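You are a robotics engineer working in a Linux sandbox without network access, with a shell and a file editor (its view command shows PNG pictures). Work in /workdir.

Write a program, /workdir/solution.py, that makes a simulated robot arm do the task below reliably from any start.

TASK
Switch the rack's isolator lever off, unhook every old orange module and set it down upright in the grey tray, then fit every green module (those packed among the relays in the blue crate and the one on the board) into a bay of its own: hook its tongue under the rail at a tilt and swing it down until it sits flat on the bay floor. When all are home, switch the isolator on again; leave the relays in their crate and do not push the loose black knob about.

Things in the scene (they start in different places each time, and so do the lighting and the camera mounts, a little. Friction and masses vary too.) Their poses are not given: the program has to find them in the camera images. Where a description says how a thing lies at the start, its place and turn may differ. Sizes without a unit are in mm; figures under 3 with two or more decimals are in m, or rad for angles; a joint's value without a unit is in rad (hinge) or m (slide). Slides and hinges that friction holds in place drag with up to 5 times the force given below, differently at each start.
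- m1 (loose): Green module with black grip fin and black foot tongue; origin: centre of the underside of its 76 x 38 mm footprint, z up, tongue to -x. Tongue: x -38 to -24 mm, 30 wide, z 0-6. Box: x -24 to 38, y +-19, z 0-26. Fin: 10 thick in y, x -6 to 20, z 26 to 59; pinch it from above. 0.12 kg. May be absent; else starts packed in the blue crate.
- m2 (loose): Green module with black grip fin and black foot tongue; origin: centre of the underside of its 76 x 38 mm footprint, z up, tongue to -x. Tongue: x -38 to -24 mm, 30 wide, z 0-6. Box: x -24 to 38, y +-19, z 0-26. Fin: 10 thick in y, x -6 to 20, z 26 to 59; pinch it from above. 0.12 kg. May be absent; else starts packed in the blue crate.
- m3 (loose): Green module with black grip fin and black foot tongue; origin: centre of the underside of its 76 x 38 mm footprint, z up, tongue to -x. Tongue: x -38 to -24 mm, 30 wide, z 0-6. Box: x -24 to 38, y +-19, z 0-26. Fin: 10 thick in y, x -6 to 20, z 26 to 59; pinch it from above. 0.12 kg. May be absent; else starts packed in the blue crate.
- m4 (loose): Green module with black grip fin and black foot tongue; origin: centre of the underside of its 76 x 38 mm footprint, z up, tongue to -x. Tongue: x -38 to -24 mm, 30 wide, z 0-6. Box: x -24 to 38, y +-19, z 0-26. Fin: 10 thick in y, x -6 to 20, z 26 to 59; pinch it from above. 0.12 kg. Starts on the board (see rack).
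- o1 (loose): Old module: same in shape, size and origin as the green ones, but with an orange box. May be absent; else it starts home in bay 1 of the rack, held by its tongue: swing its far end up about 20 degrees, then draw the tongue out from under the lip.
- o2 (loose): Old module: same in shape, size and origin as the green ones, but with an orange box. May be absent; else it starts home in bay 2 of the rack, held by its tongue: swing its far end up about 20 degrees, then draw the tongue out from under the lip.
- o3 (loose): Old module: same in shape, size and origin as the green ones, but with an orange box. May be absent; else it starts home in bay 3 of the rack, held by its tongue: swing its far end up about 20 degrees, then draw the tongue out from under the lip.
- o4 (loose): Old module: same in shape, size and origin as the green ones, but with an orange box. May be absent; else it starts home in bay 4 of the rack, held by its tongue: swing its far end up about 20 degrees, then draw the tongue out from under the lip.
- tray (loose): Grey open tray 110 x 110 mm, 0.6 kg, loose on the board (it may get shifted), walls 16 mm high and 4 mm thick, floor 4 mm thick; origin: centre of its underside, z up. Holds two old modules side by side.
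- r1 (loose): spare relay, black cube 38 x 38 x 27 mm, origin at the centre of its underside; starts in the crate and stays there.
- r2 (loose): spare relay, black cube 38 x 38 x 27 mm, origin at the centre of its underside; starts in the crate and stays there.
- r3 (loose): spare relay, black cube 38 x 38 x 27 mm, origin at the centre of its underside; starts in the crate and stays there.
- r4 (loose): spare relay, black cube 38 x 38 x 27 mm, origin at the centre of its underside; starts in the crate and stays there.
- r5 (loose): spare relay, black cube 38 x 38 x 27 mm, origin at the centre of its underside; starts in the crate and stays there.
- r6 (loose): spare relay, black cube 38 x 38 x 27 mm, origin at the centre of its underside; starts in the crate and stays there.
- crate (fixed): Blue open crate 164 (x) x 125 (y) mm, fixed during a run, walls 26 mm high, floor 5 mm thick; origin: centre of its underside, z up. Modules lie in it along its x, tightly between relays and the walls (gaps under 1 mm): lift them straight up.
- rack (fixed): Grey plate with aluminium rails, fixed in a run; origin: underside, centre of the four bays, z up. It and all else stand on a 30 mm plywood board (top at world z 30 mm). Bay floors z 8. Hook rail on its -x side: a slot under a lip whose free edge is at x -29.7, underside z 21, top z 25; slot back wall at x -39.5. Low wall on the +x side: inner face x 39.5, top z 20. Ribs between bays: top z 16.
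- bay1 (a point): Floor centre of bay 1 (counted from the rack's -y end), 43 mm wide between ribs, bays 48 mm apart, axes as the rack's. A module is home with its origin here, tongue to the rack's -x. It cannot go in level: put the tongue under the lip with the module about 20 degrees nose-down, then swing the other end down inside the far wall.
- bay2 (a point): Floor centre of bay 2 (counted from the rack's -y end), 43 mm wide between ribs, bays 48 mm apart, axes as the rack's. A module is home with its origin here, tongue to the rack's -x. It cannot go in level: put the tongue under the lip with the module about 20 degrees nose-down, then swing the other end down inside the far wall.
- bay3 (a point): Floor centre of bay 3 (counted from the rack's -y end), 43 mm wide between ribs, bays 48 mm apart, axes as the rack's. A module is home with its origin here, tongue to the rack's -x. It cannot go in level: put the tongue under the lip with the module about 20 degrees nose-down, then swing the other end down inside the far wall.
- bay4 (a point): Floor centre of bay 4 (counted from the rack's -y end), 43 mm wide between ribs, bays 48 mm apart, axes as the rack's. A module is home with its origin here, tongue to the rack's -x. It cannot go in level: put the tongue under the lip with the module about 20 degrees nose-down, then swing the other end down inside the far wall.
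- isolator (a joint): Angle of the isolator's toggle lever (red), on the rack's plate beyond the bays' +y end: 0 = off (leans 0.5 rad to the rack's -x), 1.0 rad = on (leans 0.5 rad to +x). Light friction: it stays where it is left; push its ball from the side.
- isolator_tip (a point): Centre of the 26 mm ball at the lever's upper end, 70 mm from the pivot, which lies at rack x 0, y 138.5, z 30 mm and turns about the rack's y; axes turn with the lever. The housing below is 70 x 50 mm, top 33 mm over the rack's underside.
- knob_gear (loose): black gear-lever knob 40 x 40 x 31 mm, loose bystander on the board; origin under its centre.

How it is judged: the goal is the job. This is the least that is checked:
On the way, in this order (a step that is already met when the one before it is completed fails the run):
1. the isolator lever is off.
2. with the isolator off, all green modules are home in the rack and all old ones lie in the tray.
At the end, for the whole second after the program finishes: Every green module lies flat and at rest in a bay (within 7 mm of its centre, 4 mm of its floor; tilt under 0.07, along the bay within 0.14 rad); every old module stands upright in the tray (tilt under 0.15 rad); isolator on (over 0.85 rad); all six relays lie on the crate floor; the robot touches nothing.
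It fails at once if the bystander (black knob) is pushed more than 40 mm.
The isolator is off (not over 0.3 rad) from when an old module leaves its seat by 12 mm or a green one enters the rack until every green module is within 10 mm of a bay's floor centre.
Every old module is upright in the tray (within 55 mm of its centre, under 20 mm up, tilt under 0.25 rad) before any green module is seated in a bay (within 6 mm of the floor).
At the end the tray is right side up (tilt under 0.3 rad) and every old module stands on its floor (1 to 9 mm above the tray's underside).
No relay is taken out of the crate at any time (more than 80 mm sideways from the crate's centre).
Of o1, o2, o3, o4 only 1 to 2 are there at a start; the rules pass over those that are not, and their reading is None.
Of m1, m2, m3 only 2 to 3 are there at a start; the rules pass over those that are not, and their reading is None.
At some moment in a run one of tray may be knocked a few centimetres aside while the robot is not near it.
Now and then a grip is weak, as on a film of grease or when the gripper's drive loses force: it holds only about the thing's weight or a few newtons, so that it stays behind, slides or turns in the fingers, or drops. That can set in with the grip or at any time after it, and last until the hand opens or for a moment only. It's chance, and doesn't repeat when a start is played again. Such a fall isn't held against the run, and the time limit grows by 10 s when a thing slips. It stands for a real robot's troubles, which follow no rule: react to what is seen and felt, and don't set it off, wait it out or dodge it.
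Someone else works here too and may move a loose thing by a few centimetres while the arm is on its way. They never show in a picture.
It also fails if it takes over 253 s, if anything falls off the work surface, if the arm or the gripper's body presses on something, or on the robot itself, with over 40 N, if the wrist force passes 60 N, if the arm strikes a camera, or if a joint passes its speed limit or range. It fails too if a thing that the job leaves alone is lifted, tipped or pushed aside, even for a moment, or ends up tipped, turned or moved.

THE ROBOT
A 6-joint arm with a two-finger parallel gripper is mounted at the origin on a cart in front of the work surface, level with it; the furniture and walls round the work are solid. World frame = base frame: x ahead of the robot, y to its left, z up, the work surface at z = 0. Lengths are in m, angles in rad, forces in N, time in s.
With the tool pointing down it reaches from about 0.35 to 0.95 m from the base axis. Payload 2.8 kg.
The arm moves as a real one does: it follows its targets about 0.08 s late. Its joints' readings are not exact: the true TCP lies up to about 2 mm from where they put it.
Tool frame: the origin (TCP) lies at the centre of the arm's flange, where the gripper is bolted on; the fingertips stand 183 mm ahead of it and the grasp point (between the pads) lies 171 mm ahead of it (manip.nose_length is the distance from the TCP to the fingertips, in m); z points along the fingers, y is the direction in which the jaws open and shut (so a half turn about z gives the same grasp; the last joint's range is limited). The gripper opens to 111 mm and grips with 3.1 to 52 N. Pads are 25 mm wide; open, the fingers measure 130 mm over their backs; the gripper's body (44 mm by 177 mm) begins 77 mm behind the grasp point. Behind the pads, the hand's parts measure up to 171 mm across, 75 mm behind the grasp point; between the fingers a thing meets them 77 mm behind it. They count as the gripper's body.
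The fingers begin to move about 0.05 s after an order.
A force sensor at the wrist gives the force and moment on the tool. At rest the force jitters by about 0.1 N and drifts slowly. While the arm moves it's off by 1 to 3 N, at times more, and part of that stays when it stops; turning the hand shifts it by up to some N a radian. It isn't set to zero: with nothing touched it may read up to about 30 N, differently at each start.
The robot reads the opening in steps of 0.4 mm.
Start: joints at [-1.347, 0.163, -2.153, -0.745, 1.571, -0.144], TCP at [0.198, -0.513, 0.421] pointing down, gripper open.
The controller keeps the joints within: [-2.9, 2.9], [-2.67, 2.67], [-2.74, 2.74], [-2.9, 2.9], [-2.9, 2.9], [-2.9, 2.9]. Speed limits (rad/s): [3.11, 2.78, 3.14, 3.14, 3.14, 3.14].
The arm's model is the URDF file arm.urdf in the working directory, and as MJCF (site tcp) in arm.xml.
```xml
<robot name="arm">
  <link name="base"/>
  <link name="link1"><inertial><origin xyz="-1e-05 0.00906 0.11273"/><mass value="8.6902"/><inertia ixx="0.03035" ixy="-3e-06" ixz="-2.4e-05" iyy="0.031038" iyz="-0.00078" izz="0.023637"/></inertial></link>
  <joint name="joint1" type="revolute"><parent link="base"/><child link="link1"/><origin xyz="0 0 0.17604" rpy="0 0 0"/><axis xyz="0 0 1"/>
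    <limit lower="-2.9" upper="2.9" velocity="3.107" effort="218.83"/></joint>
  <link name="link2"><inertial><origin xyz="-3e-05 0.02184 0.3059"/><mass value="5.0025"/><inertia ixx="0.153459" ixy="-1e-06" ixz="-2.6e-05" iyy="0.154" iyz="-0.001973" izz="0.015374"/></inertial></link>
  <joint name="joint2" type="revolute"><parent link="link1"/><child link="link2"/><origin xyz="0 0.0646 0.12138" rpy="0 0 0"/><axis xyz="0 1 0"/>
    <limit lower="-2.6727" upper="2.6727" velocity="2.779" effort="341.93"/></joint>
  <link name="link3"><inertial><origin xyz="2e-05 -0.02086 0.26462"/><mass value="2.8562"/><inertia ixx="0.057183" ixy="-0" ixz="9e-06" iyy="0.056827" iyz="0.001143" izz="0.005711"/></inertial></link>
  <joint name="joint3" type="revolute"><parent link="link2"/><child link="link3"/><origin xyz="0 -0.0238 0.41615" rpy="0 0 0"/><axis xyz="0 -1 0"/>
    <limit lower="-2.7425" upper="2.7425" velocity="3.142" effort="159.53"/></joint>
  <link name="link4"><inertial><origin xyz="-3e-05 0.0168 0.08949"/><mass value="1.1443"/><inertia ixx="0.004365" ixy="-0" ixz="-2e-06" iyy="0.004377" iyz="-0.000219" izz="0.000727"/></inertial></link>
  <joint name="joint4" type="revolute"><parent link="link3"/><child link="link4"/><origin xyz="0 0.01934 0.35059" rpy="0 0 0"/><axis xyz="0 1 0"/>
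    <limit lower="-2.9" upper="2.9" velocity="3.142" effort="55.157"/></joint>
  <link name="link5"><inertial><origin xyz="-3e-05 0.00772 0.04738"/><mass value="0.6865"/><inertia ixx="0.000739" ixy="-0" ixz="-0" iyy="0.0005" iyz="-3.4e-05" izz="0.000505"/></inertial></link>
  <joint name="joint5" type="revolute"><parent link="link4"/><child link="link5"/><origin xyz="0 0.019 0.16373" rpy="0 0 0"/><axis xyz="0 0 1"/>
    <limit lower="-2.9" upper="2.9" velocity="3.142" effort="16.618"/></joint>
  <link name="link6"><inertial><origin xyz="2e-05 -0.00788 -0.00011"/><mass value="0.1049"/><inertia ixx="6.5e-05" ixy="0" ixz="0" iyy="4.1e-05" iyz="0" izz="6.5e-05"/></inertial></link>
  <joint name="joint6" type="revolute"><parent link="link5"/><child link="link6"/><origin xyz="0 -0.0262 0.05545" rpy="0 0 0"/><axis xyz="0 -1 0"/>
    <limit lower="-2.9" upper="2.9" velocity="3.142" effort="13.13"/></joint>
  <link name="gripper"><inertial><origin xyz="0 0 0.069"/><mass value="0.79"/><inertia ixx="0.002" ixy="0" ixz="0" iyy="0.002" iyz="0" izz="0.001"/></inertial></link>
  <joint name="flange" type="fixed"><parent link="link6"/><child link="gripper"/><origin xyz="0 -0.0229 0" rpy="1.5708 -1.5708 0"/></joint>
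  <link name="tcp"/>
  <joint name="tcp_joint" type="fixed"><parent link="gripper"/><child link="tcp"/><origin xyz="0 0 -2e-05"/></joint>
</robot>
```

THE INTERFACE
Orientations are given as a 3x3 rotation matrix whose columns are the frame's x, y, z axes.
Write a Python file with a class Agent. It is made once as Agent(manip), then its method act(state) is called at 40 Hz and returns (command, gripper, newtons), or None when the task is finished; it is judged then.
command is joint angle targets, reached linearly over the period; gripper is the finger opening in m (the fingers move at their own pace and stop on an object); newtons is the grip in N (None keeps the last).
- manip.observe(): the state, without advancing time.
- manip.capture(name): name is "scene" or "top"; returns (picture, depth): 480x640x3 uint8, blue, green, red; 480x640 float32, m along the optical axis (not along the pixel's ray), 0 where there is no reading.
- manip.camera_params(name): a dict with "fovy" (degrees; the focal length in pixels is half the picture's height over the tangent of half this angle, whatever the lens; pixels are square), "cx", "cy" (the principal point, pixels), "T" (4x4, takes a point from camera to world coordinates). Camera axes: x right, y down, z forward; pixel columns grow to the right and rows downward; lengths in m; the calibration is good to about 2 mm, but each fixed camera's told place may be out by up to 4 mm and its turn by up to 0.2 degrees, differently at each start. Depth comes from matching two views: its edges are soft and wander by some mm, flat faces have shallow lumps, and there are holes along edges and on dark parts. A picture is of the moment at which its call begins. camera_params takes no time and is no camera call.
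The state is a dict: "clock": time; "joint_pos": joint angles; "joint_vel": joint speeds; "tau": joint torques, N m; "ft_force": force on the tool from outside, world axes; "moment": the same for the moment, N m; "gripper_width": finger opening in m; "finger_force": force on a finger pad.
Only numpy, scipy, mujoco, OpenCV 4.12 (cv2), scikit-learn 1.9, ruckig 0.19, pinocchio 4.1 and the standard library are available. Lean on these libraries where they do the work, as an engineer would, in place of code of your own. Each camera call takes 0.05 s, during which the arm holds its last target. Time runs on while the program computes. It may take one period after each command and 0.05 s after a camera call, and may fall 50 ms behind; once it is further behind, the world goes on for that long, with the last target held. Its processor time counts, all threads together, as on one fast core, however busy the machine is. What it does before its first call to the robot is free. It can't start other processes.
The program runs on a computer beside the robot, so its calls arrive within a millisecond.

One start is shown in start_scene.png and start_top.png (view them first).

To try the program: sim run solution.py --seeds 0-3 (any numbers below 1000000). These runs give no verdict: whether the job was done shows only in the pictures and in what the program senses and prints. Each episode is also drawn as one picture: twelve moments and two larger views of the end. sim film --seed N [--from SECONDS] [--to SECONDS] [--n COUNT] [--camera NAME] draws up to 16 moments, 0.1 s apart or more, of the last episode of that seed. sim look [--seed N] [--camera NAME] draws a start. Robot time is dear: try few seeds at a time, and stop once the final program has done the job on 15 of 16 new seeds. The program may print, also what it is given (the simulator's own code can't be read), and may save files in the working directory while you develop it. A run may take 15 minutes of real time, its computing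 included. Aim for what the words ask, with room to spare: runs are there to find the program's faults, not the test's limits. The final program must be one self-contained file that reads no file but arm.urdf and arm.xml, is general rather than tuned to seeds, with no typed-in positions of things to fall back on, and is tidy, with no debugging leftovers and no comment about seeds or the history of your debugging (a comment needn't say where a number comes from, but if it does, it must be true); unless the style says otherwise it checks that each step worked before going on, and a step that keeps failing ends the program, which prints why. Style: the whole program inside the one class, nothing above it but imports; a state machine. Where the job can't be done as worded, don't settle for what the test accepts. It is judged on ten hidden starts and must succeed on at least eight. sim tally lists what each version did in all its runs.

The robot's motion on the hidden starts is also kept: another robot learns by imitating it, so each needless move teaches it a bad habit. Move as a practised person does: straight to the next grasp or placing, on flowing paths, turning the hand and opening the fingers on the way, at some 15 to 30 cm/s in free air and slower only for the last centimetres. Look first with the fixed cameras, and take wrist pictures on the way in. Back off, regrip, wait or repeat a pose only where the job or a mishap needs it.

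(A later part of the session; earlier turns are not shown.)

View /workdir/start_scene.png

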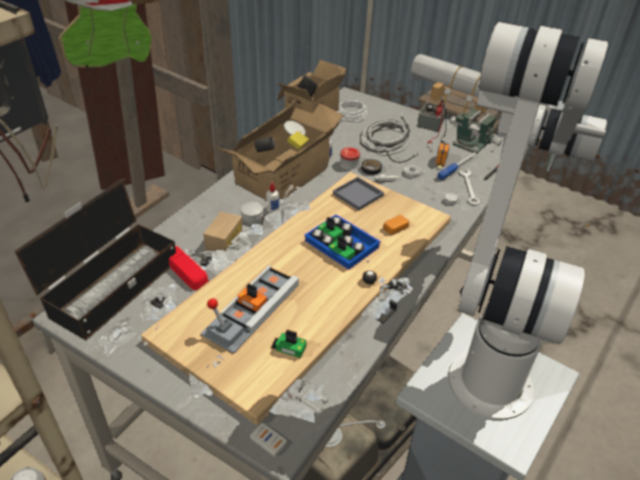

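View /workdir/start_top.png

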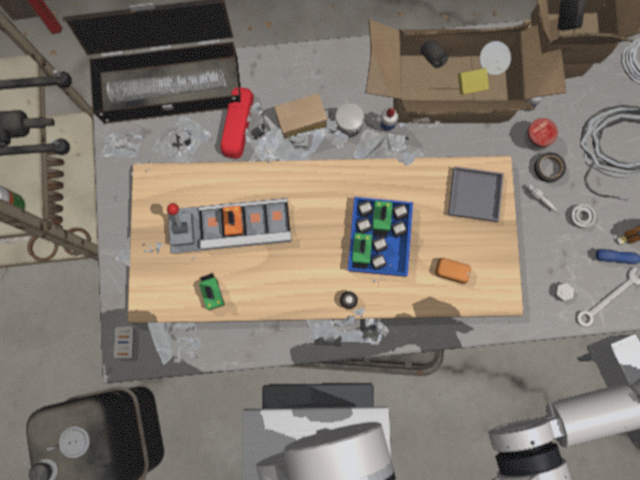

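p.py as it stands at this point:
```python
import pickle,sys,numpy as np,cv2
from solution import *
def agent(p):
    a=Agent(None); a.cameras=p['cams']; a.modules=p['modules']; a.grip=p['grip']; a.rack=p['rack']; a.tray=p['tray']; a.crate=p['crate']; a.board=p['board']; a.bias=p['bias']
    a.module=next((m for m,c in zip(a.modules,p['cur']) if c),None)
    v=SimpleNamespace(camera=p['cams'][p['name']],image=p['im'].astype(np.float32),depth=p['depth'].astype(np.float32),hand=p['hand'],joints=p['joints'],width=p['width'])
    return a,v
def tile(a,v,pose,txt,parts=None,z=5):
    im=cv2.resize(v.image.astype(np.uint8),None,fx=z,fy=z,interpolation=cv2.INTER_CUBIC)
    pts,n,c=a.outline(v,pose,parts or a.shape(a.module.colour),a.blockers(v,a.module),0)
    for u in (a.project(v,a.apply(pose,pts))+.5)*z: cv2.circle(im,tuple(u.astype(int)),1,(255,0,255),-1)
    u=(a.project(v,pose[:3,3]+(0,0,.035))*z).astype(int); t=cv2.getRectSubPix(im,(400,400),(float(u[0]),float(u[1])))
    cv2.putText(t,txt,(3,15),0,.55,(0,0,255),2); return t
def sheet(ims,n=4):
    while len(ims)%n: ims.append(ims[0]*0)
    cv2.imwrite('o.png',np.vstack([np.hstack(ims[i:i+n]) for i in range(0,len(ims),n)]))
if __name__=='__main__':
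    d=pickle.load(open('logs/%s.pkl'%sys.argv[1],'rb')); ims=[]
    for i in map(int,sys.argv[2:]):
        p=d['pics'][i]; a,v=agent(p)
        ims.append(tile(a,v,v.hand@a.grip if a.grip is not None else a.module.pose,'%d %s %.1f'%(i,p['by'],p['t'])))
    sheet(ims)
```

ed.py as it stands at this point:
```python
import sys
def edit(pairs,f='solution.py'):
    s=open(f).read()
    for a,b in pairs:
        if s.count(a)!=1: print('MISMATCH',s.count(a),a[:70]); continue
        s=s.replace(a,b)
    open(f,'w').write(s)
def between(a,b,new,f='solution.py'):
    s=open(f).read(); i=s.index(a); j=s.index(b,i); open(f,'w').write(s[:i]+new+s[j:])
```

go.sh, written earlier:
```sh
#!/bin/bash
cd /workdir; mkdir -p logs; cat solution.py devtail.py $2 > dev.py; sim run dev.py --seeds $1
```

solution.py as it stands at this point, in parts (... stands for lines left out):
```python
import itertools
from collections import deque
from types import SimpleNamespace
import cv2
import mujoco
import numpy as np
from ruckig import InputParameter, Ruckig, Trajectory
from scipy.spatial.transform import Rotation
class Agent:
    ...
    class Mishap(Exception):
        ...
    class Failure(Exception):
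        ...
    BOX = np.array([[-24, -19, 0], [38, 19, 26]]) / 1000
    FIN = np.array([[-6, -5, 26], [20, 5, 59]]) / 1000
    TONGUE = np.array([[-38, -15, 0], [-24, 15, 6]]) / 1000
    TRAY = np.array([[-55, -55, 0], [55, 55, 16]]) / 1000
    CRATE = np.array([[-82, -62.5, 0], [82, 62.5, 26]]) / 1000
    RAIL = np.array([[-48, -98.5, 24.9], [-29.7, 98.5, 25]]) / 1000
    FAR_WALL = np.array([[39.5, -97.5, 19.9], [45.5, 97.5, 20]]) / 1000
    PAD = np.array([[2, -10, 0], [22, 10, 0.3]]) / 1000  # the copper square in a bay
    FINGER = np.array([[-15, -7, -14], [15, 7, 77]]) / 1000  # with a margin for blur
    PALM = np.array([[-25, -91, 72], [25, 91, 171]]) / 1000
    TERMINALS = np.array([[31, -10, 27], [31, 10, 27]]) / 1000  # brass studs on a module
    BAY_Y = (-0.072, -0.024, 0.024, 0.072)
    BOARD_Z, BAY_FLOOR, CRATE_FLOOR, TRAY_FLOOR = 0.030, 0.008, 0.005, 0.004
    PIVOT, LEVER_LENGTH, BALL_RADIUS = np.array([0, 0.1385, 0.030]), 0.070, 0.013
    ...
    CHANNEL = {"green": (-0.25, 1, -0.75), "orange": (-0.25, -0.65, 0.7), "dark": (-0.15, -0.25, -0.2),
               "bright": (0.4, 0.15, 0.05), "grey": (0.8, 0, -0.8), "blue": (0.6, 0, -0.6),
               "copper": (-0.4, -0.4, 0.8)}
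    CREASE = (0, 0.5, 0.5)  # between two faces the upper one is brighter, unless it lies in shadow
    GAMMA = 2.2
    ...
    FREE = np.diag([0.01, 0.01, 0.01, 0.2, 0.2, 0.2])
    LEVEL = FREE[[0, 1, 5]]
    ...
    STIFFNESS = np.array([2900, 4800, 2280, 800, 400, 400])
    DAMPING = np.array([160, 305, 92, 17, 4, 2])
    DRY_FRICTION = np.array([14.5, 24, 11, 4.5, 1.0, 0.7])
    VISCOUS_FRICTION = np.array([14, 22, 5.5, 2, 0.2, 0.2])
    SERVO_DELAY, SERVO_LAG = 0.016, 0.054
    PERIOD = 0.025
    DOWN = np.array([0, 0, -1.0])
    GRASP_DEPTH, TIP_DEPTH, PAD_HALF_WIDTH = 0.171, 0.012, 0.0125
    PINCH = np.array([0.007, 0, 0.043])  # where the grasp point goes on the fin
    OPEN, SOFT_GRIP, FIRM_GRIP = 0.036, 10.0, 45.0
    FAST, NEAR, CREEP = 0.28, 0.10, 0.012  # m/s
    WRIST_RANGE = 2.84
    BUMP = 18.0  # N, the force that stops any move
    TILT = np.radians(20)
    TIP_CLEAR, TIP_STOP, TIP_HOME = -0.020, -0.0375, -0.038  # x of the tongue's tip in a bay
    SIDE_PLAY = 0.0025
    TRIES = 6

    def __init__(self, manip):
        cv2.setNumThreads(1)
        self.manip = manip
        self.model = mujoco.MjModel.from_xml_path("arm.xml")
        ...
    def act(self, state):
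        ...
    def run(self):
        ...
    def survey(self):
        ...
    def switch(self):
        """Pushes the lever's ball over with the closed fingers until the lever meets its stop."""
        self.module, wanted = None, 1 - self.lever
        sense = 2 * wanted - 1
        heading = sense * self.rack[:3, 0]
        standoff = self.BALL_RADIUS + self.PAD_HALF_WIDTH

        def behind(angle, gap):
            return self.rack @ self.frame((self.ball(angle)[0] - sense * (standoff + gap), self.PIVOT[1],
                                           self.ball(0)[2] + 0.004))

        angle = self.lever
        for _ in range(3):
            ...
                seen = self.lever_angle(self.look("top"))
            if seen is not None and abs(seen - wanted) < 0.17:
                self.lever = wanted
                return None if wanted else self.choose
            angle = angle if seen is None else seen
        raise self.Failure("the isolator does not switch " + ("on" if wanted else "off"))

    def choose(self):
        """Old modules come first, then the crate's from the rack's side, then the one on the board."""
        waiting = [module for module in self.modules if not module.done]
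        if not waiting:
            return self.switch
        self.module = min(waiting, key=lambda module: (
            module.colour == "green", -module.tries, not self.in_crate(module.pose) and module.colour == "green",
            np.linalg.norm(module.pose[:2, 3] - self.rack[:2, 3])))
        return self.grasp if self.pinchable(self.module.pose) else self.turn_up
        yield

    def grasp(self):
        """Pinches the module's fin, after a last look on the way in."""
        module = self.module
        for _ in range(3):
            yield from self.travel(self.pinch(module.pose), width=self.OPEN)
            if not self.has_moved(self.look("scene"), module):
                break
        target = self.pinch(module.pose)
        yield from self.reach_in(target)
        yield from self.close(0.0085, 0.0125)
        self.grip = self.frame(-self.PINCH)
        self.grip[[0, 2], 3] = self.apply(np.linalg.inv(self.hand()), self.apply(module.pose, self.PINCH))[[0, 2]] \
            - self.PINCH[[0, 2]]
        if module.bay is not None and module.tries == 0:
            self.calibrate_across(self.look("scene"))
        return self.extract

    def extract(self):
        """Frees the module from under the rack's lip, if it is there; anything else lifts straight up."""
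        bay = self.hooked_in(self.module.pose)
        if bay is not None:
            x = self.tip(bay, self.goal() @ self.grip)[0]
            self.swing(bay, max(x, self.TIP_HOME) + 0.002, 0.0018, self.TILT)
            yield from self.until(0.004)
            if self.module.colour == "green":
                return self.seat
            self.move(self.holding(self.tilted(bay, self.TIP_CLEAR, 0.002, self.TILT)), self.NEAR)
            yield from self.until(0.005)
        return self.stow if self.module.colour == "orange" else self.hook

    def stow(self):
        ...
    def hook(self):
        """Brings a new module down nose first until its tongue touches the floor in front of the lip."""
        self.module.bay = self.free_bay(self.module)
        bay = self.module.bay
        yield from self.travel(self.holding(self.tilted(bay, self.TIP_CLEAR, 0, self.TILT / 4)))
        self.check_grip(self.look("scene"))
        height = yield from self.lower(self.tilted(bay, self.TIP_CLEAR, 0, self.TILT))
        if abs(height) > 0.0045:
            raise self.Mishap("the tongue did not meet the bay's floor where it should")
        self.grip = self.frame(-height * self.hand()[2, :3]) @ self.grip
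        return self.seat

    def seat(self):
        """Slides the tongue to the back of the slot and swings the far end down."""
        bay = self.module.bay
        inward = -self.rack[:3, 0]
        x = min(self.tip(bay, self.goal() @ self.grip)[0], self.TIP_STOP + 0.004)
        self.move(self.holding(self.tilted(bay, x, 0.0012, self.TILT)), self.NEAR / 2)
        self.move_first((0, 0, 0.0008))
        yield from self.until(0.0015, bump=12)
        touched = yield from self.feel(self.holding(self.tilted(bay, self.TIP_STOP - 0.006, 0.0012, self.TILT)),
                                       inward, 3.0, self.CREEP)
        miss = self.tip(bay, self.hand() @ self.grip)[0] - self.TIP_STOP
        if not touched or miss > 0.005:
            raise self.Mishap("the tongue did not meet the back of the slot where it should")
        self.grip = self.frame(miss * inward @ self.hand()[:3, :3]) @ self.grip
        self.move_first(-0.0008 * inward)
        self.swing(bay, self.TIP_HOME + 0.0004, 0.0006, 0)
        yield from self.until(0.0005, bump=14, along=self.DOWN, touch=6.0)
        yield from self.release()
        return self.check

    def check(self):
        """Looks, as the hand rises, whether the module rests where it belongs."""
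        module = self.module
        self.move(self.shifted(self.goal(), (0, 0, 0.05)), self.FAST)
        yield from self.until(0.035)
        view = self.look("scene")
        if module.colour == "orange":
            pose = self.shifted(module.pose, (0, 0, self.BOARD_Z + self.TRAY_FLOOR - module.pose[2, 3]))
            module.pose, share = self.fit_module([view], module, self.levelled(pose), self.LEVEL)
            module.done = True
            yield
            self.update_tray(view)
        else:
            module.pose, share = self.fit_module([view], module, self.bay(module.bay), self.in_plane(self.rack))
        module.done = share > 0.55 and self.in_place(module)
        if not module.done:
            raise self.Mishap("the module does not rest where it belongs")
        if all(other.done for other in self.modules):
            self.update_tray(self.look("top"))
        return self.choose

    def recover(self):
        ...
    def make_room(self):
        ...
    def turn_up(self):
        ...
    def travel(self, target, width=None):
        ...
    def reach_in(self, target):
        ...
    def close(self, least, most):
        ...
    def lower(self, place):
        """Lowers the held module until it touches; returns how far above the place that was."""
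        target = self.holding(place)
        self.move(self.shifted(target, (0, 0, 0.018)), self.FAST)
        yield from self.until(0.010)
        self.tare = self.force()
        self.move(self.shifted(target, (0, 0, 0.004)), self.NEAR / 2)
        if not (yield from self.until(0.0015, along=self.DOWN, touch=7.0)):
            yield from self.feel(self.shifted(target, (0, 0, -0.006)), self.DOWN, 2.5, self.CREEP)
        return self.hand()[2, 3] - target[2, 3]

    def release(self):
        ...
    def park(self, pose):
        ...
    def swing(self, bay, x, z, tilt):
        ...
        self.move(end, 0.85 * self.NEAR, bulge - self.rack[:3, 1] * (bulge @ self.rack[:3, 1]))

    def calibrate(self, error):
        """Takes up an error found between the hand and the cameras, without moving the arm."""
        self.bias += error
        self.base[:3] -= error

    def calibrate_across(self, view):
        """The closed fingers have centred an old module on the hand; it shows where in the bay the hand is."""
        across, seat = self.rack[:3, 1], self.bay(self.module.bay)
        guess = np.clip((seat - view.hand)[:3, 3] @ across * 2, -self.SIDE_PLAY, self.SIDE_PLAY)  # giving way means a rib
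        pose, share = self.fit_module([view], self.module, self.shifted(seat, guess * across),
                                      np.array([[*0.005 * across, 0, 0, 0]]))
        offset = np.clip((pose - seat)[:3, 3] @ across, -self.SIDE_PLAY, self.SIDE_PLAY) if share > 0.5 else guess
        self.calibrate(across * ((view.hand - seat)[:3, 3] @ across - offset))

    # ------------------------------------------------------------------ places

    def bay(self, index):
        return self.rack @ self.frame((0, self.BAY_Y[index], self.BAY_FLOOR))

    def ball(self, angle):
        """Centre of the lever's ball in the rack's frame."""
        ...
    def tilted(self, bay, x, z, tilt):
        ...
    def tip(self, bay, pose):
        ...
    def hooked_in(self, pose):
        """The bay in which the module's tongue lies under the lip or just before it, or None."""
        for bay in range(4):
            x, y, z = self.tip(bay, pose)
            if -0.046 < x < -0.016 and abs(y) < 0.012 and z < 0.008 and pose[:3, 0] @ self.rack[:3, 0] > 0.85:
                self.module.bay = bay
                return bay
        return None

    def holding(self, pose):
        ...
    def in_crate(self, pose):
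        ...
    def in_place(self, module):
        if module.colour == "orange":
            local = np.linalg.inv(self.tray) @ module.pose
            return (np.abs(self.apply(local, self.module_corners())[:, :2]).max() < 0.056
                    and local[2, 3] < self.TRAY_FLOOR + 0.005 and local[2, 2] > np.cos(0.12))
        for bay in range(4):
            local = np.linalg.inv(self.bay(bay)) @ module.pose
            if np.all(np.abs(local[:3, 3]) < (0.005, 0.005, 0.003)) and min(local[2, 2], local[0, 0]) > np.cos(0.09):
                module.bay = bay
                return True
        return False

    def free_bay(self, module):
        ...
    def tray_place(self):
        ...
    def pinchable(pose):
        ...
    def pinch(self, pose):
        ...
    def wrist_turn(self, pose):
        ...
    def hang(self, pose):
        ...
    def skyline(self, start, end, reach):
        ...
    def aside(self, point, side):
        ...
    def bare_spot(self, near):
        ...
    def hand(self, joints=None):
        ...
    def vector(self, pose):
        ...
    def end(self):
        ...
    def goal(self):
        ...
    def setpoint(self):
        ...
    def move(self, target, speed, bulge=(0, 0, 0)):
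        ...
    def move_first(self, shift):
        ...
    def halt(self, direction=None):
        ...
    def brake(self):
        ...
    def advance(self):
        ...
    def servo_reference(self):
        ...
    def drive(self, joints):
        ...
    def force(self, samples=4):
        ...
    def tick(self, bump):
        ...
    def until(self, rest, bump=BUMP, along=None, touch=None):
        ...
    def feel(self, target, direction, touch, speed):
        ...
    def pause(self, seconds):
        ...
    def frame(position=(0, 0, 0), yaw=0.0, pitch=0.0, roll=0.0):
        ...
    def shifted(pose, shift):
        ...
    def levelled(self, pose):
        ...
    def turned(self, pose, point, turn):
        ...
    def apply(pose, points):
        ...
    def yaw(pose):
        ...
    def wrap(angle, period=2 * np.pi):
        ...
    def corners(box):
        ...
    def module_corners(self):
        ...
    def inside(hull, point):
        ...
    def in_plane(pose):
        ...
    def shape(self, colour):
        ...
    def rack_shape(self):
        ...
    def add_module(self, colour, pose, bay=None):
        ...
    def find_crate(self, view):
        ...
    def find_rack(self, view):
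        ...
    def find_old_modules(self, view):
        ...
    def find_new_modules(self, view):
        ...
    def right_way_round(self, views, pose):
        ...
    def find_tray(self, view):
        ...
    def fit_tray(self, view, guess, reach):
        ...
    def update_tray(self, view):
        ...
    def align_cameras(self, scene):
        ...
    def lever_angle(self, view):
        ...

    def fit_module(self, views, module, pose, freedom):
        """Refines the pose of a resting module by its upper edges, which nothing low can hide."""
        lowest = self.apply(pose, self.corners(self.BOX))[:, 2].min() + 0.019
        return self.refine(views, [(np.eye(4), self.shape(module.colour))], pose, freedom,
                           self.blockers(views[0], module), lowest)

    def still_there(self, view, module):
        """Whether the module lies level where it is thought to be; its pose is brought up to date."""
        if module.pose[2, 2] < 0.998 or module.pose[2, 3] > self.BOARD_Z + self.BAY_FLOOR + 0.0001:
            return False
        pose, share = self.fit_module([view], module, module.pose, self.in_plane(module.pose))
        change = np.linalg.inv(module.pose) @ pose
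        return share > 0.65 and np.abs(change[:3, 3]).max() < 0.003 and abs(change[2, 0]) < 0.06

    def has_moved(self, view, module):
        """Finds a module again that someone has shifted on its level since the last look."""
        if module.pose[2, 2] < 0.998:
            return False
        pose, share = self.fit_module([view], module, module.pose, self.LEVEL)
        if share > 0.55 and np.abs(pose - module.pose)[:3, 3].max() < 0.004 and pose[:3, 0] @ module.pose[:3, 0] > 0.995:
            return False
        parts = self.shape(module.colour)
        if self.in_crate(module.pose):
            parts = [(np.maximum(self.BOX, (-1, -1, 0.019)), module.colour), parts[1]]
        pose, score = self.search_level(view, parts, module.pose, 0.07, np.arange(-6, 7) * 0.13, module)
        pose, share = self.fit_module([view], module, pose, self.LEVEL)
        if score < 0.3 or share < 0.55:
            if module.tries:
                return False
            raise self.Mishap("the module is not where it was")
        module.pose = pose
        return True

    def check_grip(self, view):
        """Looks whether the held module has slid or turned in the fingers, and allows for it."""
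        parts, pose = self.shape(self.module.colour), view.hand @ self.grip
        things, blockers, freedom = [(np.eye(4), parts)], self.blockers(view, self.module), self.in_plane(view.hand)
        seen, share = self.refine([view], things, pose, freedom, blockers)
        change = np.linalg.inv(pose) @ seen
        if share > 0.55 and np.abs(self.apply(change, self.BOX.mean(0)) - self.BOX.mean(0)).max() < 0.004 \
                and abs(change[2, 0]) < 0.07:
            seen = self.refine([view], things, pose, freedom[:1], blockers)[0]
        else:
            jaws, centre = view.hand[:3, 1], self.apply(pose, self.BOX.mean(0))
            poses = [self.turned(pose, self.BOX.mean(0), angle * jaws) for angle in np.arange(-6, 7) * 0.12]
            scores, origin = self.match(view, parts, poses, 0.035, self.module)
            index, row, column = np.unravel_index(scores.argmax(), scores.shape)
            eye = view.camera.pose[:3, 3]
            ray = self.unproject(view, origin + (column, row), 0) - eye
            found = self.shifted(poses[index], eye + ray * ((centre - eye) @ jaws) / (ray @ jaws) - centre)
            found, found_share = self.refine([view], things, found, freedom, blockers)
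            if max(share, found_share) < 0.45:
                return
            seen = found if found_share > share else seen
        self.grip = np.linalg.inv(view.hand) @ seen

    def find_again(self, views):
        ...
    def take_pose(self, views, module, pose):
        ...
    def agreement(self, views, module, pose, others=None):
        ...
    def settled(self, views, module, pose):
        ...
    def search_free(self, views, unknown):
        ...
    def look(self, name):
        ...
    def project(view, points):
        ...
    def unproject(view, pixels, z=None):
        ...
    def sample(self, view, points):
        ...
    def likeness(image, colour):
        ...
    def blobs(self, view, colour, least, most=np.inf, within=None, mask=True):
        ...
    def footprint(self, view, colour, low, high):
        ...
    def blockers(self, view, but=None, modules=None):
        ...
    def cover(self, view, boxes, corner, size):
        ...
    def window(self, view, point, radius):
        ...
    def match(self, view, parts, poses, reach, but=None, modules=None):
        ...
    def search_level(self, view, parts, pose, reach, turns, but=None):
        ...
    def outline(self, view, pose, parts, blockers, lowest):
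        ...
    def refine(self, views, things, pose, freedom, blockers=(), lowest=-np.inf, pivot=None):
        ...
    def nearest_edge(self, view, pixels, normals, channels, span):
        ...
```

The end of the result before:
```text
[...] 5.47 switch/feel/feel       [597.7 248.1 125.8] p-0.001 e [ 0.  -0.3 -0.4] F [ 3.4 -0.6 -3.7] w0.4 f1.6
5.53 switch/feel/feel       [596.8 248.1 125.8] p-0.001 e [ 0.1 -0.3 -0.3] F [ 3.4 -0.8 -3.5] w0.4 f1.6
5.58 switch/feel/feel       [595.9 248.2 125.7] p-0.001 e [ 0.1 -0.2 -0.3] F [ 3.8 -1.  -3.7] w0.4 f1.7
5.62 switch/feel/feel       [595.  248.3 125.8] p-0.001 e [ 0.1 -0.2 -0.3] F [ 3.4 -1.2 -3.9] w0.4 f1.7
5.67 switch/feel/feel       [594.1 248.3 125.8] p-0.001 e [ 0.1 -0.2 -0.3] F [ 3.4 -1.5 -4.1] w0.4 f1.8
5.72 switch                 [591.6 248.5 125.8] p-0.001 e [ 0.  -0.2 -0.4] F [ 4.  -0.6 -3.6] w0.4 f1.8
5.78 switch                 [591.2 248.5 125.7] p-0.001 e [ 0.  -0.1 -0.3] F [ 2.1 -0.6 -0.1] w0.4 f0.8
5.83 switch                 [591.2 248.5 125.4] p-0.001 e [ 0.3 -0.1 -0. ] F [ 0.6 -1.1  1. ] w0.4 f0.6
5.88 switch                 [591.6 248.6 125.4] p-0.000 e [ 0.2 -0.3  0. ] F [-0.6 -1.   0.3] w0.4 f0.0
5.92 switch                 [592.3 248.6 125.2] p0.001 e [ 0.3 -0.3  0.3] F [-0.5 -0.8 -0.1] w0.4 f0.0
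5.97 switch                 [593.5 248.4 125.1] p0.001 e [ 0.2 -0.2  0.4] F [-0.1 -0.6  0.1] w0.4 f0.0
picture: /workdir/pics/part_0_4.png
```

```bash
cd /workdir; cat > v.py <<'E'
from p import *
ims=[]
for k in (269854,272104,247675,272106,256623):
    d=pickle.load(open('logs/%s.pkl'%k,'rb'))
    for i in (3,4):
        p=d['pics'][i]; a,v=agent(p); m=a.module; ac=a.rack[:3,1]; o=[]
        for g in (-.0025,0,.0025):
            q,sh=a.fit_module([v],m,a.shifted(m.pose,g*ac),np.array([[*.005*ac,0,0,0]])); o.append('%.1f/%.2f'%((q-m.pose)[:3,3]@ac*1e3,sh))
        for low in(.046,):
            q,sh=a.refine([v],[(np.eye(4),a.shape('orange'))],m.pose,np.array([[*.005*ac,0,0,0]]),a.blockers(v,m),low); o.append('low %.1f/%.2f'%((q-m.pose)[:3,3]@ac*1e3,sh))
        print(k,i,o)
        ims.append(tile(a,v,m.pose,str(k),z=9))
sheet(ims)
E
python v.py
```

View /workdir/o.png

```text
269854 3 ['0.4/0.90', '0.4/0.90', '0.5/0.90', 'low 0.4/0.91']
269854 4 ['1.6/0.80', '1.6/0.76', '1.3/0.73', 'low 1.5/0.81']
272104 3 ['-0.1/0.90', '-0.1/0.91', '-0.0/0.91', 'low -0.2/0.92']
272104 4 ['2.7/0.94', '2.7/1.00', '2.6/0.96', 'low 2.7/0.96']
247675 3 ['0.6/0.94', '0.6/0.94', '0.7/0.93', 'low 0.6/0.92']
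247675 4 ['-0.4/0.94', '-0.3/0.94', '-0.3/0.95', 'low -0.3/0.90']
272106 3 ['0.1/0.72', '0.2/0.72', '0.3/0.70', 'low 0.1/0.70']
272106 4 ['-1.8/0.54', '-1.2/0.46', '-1.4/0.68', 'low -1.9/0.53']
256623 3 ['0.6/0.82', '0.7/0.81', '0.8/0.81', 'low 0.6/0.84']
256623 4 ['3.7/0.85', '3.7/0.81', '3.3/0.86', 'low 3.5/0.82']
```

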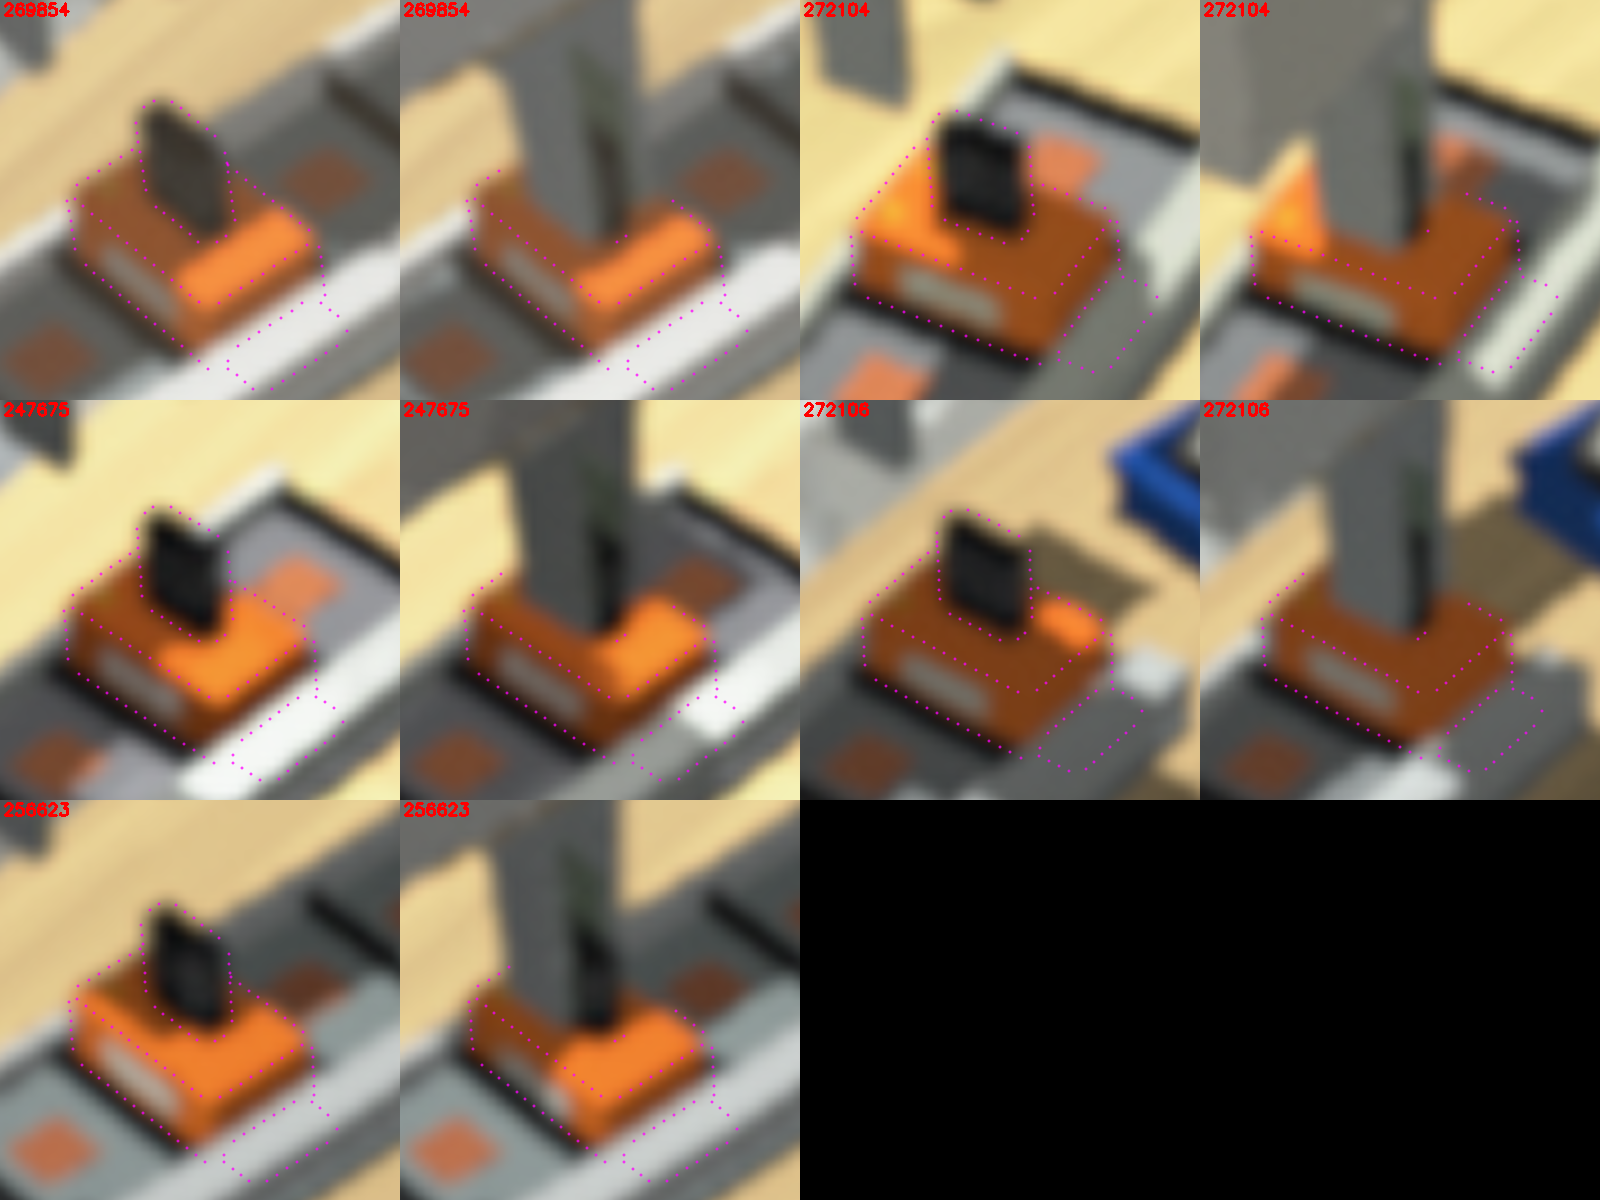

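```bash
cd /workdir; cat > v.py <<'E'
from p import *
import glob
old=Agent.nearest_edge
def new(self, view, pixels, normals, channels, span):
        steps = np.arange(-6, 6.1, 0.5)
        spots = (pixels[:, None] + steps[:, None] * normals[:, None]).astype(np.float32)
        raw=cv2.remap(view.image, spots, None, cv2.INTER_LINEAR)
        light = (raw + 1) ** self.GAMMA
        light *= light.mean((1, 2), keepdims=True) ** (1 / self.GAMMA - 1) / self.GAMMA
        change = (light[:, 3:] - light[:, :-3]) / 1.5
        slope = np.sum(change * channels[:, None], -1); gate=np.ones_like(slope)
        for col in('green','orange'):
            m=np.all(channels==self.CHANNEL[col],1)
            if m.any():
                like=np.pad(self.likeness(raw[m],col),((0,0),(K,K)),mode='edge')
                gate[m]=np.clip((like[:,3+2*K:]-like[:,:-3-2*K])*GG,0,1)
                slope[m]=np.linalg.norm(change[m],axis=-1)*.6
        places = (steps[3:] + steps[:-3]) / 2
        peaks = ((slope[:, 1:-1] >= slope[:, :-2]) & (slope[:, 1:-1] > slope[:, 2:]))*gate[:,1:-1]
        best = np.argmax(peaks * slope[:, 1:-1] * np.exp(-(places[1:-1] / (span + 0.5)) ** 2 / 2), 1)
        index = np.arange(len(best))
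        before, top, after = (slope[index, best + shift] for shift in range(3))
        miss = places[best + 1] + 0.25 * (after - before) / np.maximum(2 * top - before - after, 1e-6)
        return np.clip(miss, -6, 6), top * peaks[index, best]
D=[pickle.load(open(f,'rb')) for f in glob.glob('logs/*.pkl')]
np.set_printoptions(suppress=True,precision=2,linewidth=200)
for nm,f,K,GG in(('old',old,0,0),('new',new,2,2),('new',new,3,1.5),('new',new,1,2)):
    Agent.nearest_edge=f; R={'hover':[],'fly':[],'check':[],'null':[]}
    for d in D:
        for i,p in enumerate(d['pics']):
            a,v=agent(p); m=a.module
            if p['by']=='grasp' and p['width']>.02:
                q,sh=a.fit_module([v],m,m.pose,a.LEVEL); c=np.linalg.inv(m.pose)@q
                if abs(c[:2,3]).max()<.006 and sh>.45: R['hover'].append([*c[:2,3]*1e3,a.yaw(c)*100,sh])
                R['null'].append([a.fit_module([v],m,a.shifted(m.pose,(.015,-.012,0)),a.LEVEL)[1]])
            if p['by'] in('hook','stow'):
                P=v.hand@a.grip; q,sh=a.refine([v],[(np.eye(4),a.shape(m.colour))],P,a.in_plane(v.hand),a.blockers(v,m)); c=np.linalg.inv(P)@q; R['fly'].append([c[0,3]*1e3,c[2,3]*1e3,c[2,0]*100,sh])
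            if p['by']=='check' and m.colour=='green' and p['name']=='scene':
                P=a.bay(m.bay); q,sh=a.fit_module([v],m,P,a.in_plane(P)); c=np.linalg.inv(P)@q; R['check'].append([c[0,3]*1e3,c[2,3]*1e3,c[2,0]*100,sh])
    print(nm,K)
    for k,r in R.items(): print('  ',k,len(r),np.mean(r,0),np.std(r,0),'min',np.min(r,0)[-1].round(2),np.max(np.abs(r),0))
E
python v.py
```

```text
old 0
   hover 23 [-0.02  0.14 -1.75  0.86] [0.41 0.49 2.24 0.09] min 0.7 [1.   0.92 6.21 0.98]
   fly 23 [0.3  1.43 0.89 0.75] [1.89 1.71 2.76 0.12] min 0.51 [5.26 3.86 7.22 0.99]
   check 17 [-0.46  0.3  -0.55  0.88] [1.2  1.39 1.83 0.12] min 0.6 [2.46 2.44 4.23 1.  ]
   null 25 [0.71] [0.23] min 0.2 [0.95]
new 2
   hover 23 [ 0.03 -0.06 -0.84  0.82] [0.57 0.7  2.95 0.1 ] min 0.59 [1.22 1.49 9.54 0.97]
   fly 23 [0.13 1.51 0.74 0.76] [2.08 1.87 2.83 0.12] min 0.52 [5.67 4.4  6.54 0.93]
   check 17 [-0.86  0.3  -1.26  0.88] [1.31 1.4  1.86 0.12] min 0.6 [3.56 2.35 5.52 1.  ]
   null 25 [0.72] [0.19] min 0.22 [0.92]
new 3
   hover 23 [ 0.04 -0.03 -0.95  0.84] [0.59 0.69 3.09 0.1 ] min 0.64 [1.26 1.5  9.64 0.97]
   fly 23 [0.1  1.43 0.59 0.75] [2.09 1.95 2.88 0.12] min 0.53 [5.68 4.4  6.53 0.92]
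   check 17 [-0.9   0.37 -1.39  0.88] [1.3  1.36 1.81 0.12] min 0.6 [3.59 2.39 5.58 1.  ]
   null 25 [0.73] [0.19] min 0.22 [0.95]
new 1
   hover 23 [ 0.05 -0.12 -0.87  0.79] [0.56 0.68 2.83 0.11] min 0.55 [ 1.24  1.54 10.19  0.95]
   fly 23 [0.11 1.64 1.05 0.71] [2.11 2.   2.94 0.13] min 0.47 [5.67 4.69 6.54 0.93]
   check 17 [-0.88  0.27 -1.31  0.87] [1.29 1.43 1.97 0.12] min 0.6 [3.47 2.37 5.47 1.  ]
   null 25 [0.68] [0.19] min 0.22 [0.92]
```

```bash
cd /workdir; python - <<'E'
from ed import *
between("        def behind(angle","    def choose",'''        def behind(angle, gap=0.0, rise=0.002):
            return self.rack @ self.frame(self.ball(angle) + (-sense * (standoff + gap), 0, rise))

        angle = self.lever
        for _ in range(3):
            yield from self.travel(behind(angle, 0.014), width=0.0)
            self.move(behind(angle, 0.014), self.FAST)
            yield from self.until(0.012)
            self.tare = self.force()
            nearly = wanted - 0.14 * sense
            if (nearly - angle) * sense > 0:
                self.move(behind(nearly), self.NEAR, bulge=(0, 0, 0.009 * abs(nearly - angle)))
            yield from self.until(0.002, bump=35)
            drag = max((self.tare - self.force()) @ heading, 0)
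            stopped = yield from self.feel(behind(wanted, -0.010, -0.002), heading, 1.6 * drag + 4, 0.018)
            error = (self.hand() - behind(wanted))[:3, 3] @ heading
            self.move(self.shifted(self.goal(), -0.008 * heading), self.NEAR)
            yield from self.until(0.005, bump=45)
            self.move(self.shifted(self.goal(), (0, 0, 0.045)), self.FAST)
            yield from self.until(0.001 if wanted else 0.025, bump=45)
            seen = self.lever_angle(self.look("scene"))
            if seen is None:
                seen = self.lever_angle(self.look("top"))
            if stopped and abs(error) < 0.008 if seen is None else abs(seen - wanted) < (0.2 if stopped else 0.12):
                self.calibrate(heading * np.clip(error, -0.007, 0.007) * stopped)
                self.lever = wanted
                return None if wanted else self.choose
            angle = angle if seen is None else seen
        raise self.Failure("the isolator does not switch " + ("on" if wanted else "off"))

''')
between("    def calibrate_across","    # ------------------------------------------------------------------ places",'''    def calibrate_across(self, view, pose, pinch, trust):
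        """Learns the cameras' error across the bays from a module that the fingers centred on the point pinch."""
        across = self.rack[:3, 1]
        seen, share = self.fit_module([view], self.module, pose, np.array([[*0.005 * across, 0, 0, 0]]))
        if share > 0.35:
            offset = np.clip((seen - pose)[:3, 3] @ across, -self.SIDE_PLAY, self.SIDE_PLAY)
            self.calibrate(trust * across * ((pinch - self.apply(pose, self.PINCH)) @ across - offset))

''')
edit([("SIDE_PLAY = 0.0025","SIDE_PLAY = 0.003"),
('''        if module.bay is not None and module.tries == 0:
            self.calibrate_across(self.look("scene"))
''','''        module.bay = self.hooked_in(module.pose)
        if module.bay is not None:
            view, first = self.look("scene"), not any(other.done for other in self.modules)
            self.calibrate_across(view, module.pose, view.hand[:3, 3], 1.0 if first else 0.5)
'''),
("        bay = self.hooked_in(self.module.pose)\n","        bay = self.module.bay\n"),
("                self.module.bay = bay\n                return bay","                return bay"),
('''        if abs(height) > 0.0045:''','''        if not -0.0065 < height < 0.006:'''),
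("(0, 0, -0.006)), self.DOWN","(0, 0, -0.008)), self.DOWN"),
('''        yield from self.until(0.0005, bump=14, along=self.DOWN, touch=6.0)
''','''        blocked = yield from self.until(0.0005, bump=14, along=self.DOWN, touch=6.0)
        if blocked and (self.hand() @ self.grip)[2, 0] > 0.025:
            raise self.Mishap("the far end came down on something")
'''),
('''        module = self.module
        self.move(self.shifted(self.goal(), (0, 0, 0.05)), self.FAST)
''','''        module, pinch = self.module, self.hand()[:3, 3]
        self.move(self.shifted(self.goal(), (0, 0, 0.05)), self.FAST)
'''),
('''            module.pose, share = self.fit_module([view], module, self.bay(module.bay), self.in_plane(self.rack))
        module.done = share > 0.55 and self.in_place(module)
        if not module.done:
            raise self.Mishap("the module does not rest where it belongs")
''','''            module.pose, share = self.rests_at(view, module, self.bay(module.bay))
        module.done = share > 0.5 and self.in_place(module)
        if not module.done:
            raise self.Mishap("the module does not rest where it belongs")
        if module.colour == "green":
            self.calibrate_across(view, self.bay(module.bay), pinch, 0.6)
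'''),
('''            module.pose, share = self.fit_module([view], module, self.levelled(pose), self.LEVEL)
''','''            module.pose, share = self.rests_at(view, module, self.levelled(pose))
'''),
("(0.005, 0.005, 0.003)","(0.004, 0.004, 0.003)"),
("and abs(change[2, 0]) < 0.07:\n            seen","and abs(change[2, 0]) < 0.085:\n            seen"),
("seen = found if found_share > share else seen","seen = found if found_share > share + 0.05 else seen"),
("        if share > 0.55 and np.abs(self.apply(change","        if share > 0.45 and np.abs(self.apply(change"),
])
between("    def still_there","    def has_moved",'''    def rests_at(self, view, module, pose):
        """Fits a module that should lie level near the pose; the share is 0 if it is seen to be tilted."""
        pitched = self.fit_module([view], module, pose, self.in_plane(pose))[0]
        pose, share = self.fit_module([view], module, pose, self.LEVEL[:2])
        return pose, share * (abs(pitched[2, 0]) < 0.09)

    def still_there(self, view, module):
        """Whether the module lies level on a floor, where it is thought to be."""
        if module.pose[2, 2] < 0.9999 or module.pose[2, 3] > self.BOARD_Z + self.BAY_FLOOR + 0.0001:
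            return False
        pose, share = self.rests_at(view, module, module.pose)
        return share > 0.65 and np.abs(pose - module.pose).max() < 0.0035 and not self.in_place(module)

''')
E
./go.sh 4-7; cat > sm.sh <<'E'
for f in $(ls -t logs/*.txt | head -$1); do echo == $f; grep -E 'CAL|LOWER|FEEL True.*\[.*\[|INBAY|GRIP2|LEVER|FREE' $f | grep -v '0. -1.\] ' | awk '{printf "%s; ", $0} /INBAY|LEVER/{print ""}' | sed 's/  */ /g'; done
E
bash sm.sh 4
```

```text
seed 4: ran (55.38 s, 0.23 s of it while the program computed)
  peaks (forces smoothed over 0.04 s; joint_speed as a share of its limit): {'wrist_N': 19.99, 'joint_speed': 0.59}
  printed:
    key 273884 done [np.True_, np.True_, True, True, True] tries [0, 0, 0, 0, 0] lever 1 bias [5.7 0.2 0. ]
seed 5: ran (55.33 s, 0.17 s of it while the program computed)
  peaks (forces smoothed over 0.04 s; joint_speed as a share of its limit): {'wrist_N': 15.01, 'joint_speed': 0.66}; upsets: ['tray knocked at 20.5 s']
  printed:
    key 247675 done [np.True_, True, True, True, True] tries [0, 0, 0, 0, 0] lever 1 bias [2.6 0.5 0. ]
seed 6: ran (70.17 s, 1.74 s of it while the program computed)
  peaks (forces smoothed over 0.04 s; joint_speed as a share of its limit): {'wrist_N': 12.69, 'joint_speed': 0.69}; upsets: ['tray knocked at 7.7 s']
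  printed:
    41.7 s, seat: the tongue did not meet the back of the slot where it should.
    61.3 s, seat: the far end came down on something.
    key 256339 done [np.True_, np.True_, True, True, True, True] tries [0, 0, 0, 0, 1, 1] lever 1 bias [0.7 1.4 0. ]
seed 7: ran (56.58 s, 0.18 s of it while the program computed)
  peaks (forces smoothed over 0.04 s; joint_speed as a share of its limit): {'wrist_N': 19.91, 'joint_speed': 0.6}; upsets: ['tray knocked at 12.3 s']
  printed:
    47.5 s, seat: the far end came down on something.
    key 273927 done [np.True_, np.True_, True, True, True] tries [0, 0, 1, 0, 0] lever 1 bias [ 0.2 -0.6  0. ]
seed 4 drawn, picture: /workdir/pics/film_26_4.png
seed 5 drawn, picture: /workdir/pics/film_26_5.png
seed 6 drawn, picture: /workdir/pics/film_26_6.png
seed 7 drawn, picture: /workdir/pics/film_26_7.png
4 run
== logs/256339.txt
6.75 LEVER 0.03; 
6.75 CAL [1.416 0.399 0. ] [-1.513 0.544 0. ]; 9.05 CAL [-1.513 0.544 0. ] [-1.494 0.931 0. ]; 13.50 GRIP2 [ -6.253 -0. -43.03 ] -0.0; 14.05 GRIP2 [ -6.076 0. -43.03 ] -0.0; 15.38 LOWER -0.026; 19.12 CAL [-1.494 0.931 0. ] [-1.487 1.069 0. ]; 22.93 GRIP2 [ -6.325 -0. -43.063] -0.0; 24.45 LOWER 0.007; 28.95 GRIP2 [ -6.62 0. -43.02] 0.0; 30.52 LOWER -0.875; 31.45 FEEL True [-0.999 0.049 -0. ] [-37.88 0.097 1.183]; 33.17 INBAY True [-0.365 -0.799] 0.895; 
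33.17 CAL [-1.487 1.069 0. ] [-1.456 1.686 0. ]; 38.25 GRIP2 [ -7.204 0. -43.067] 0.0; 40.25 LOWER -6.102; 44.10 FREE [ 0.497 0.197 0.038 -0.037 0.013 -0.012]; 49.53 GRIP2 [ -6.805 -0. -43.004] 0.0; 51.08 LOWER -0.758; 51.98 FEEL True [-0.999 0.049 -0. ] [-37.621 0.068 0.96 ]; 53.71 INBAY True [-0.367 0.609] 0.889; 
53.71 CAL [-1.456 1.686 0. ] [-1.468 1.461 0. ]; 57.86 GRIP2 [ -7.222 0. -43.059] -0.0; 59.41 LOWER -0.755; 60.16 FEEL True [-0.999 0.049 -0. ] [-35.608 -0.132 1.176]; 68.68 LEVER 1.07; 
68.68 CAL [-1.468 1.461 0. ] [0.666 1.356 0. ]; == logs/273927.txt
6.42 LEVER 0.0; 
6.42 CAL [-2.933 0.82 0. ] [-2.118 0.732 0. ]; 8.90 CAL [-2.118 0.732 0. ] [-2.212 -0.132 0. ]; 12.93 GRIP2 [ -6.406 0. -43.104] 0.0; 13.53 GRIP2 [ -6.618 0. -43.104] 0.0; 14.82 LOWER 0.005; 18.38 CAL [-2.212 -0.132 0. ] [-2.205 -0.061 0. ]; 22.02 GRIP2 [ -6.46 0. -43.041] -0.0; 23.57 LOWER -0.065; 27.90 GRIP2 [ -6.234 0. -43.024] -0.0; 29.45 LOWER -0.658; 30.32 FEEL True [-0.994 0.108 -0. ] [-37.285 0.199 1.063]; 32.05 INBAY True [0.793 0.193] 0.714; 
32.05 CAL [-2.205 -0.061 0. ] [-2.201 -0.026 0. ]; 36.38 GRIP2 [ -5.648 0. -42.985] -0.0; 37.90 LOWER -0.303; 38.73 FEEL True [-0.994 0.108 -0. ] [-36.35 -0.174 1.496]; 40.45 INBAY True [1.314 0.523] 0.793; 
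40.45 CAL [-2.201 -0.026 0. ] [-2.231 -0.305 0. ]; 44.17 GRIP2 [-10.568 0. -38.443] 0.011; 45.33 LOWER 4.417; 46.40 FEEL True [-0.994 0.108 -0. ] [-39.646 0.192 1.202]; 55.15 LEVER 1.02; 
55.15 CAL [-2.231 -0.305 0. ] [ 0.181 -0.567 0. ]; == logs/247675.txt
6.47 LEVER -0.02; 
6.47 CAL [2.25 0.321 0. ] [0.474 0.477 0. ]; 8.92 CAL [0.474 0.477 0. ] [0.517 0.969 0. ]; 12.74 GRIP2 [ -7.123 0. -43.078] 0.0; 14.24 LOWER -0.004; 19.12 GRIP2 [ -6.728 0. -42.966] -0.0; 20.69 LOWER -1.049; 21.67 FEEL True [-0.996 0.088 -0. ] [-38.269 -0.162 1.113]; 23.39 INBAY True [-0.404 0.856] 0.921; 
23.39 CAL [0.517 0.969 0. ] [0.49 0.656 0. ]; 27.69 GRIP2 [ -5.857 -0. -42.988] -0.0; 29.27 LOWER -0.951; 30.19 FEEL True [-0.996 0.088 -0. ] [-37.569 0.064 1.63 ]; 31.92 INBAY True [-0.389 0.74 ] 0.917; 
31.92 CAL [0.49 0.656 0. ] [0.47 0.428 0. ]; 36.24 GRIP2 [ -6.096 0. -42.923] 0.0; 37.79 LOWER -0.789; 38.69 FEEL True [-0.996 0.088 -0. ] [-37.463 -0.087 1.124]; 40.42 INBAY True [-0.116 0.164] 0.881; 
40.42 CAL [0.47 0.428 0. ] [0.486 0.614 0. ]; 45.72 GRIP2 [ -9.472 0. -42.981] -0.0; 47.24 LOWER -0.555; 48.17 FEEL True [-0.996 0.088 -0. ] [-37.667 0.17 1.339]; 49.89 INBAY True [-0.192 0.135] 0.964; 
49.89 CAL [0.486 0.614 0. ] [0.489 0.653 0. ]; 53.89 LEVER 1.02; 
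53.89 CAL [0.489 0.653 0. ] [2.602 0.467 0. ]; == logs/273884.txt
6.52 LEVER 0.01; 
6.52 CAL [1.439 0.314 0. ] [3.221 0.01 0. ]; 8.97 CAL [3.221 0.01 0. ] [3.432 1.247 0. ]; 13.22 GRIP2 [ -8.478 0. -43.075] -0.0; 14.74 LOWER -0.0; 18.59 CAL [3.432 1.247 0. ] [3.448 1.339 0. ]; 22.49 GRIP2 [ -8.734 -0. -43.079] -0.0; 23.99 LOWER -0.0; 28.94 GRIP2 [ -5.261 -0. -43.026] -0.0; 30.52 LOWER -1.022; 31.42 FEEL True [-0.986 0.168 -0. ] [-3.7686e+01 3.7000e-02 8.7000e-01]; 33.14 INBAY True [-1.109 0.246] 0.742; 
33.14 CAL [3.448 1.339 0. ] [3.433 1.252 0. ]; 37.62 GRIP2 [ -5.105 -0. -42.887] 0.0; 39.19 LOWER -0.958; 40.12 FEEL True [-0.986 0.168 -0. ] [-37.676 0.18 1.555]; 41.84 INBAY True [-2.089 1.41 ] 0.69; 
41.84 CAL [3.433 1.252 0. ] [3.339 0.702 0. ]; 45.52 GRIP2 [ -6.809 0. -42.868] 0.0; 47.07 LOWER -1.011; 48.02 FEEL True [-0.986 0.168 -0. ] [-38.122 0.141 1.228]; 49.74 INBAY True [-1.446 0.329] 0.682; 
49.74 CAL [3.339 0.702 0. ] [3.325 0.623 0. ]; 53.89 LEVER 0.97; 
53.89 CAL [3.325 0.623 0. ] [5.74 0.211 0. ];
```

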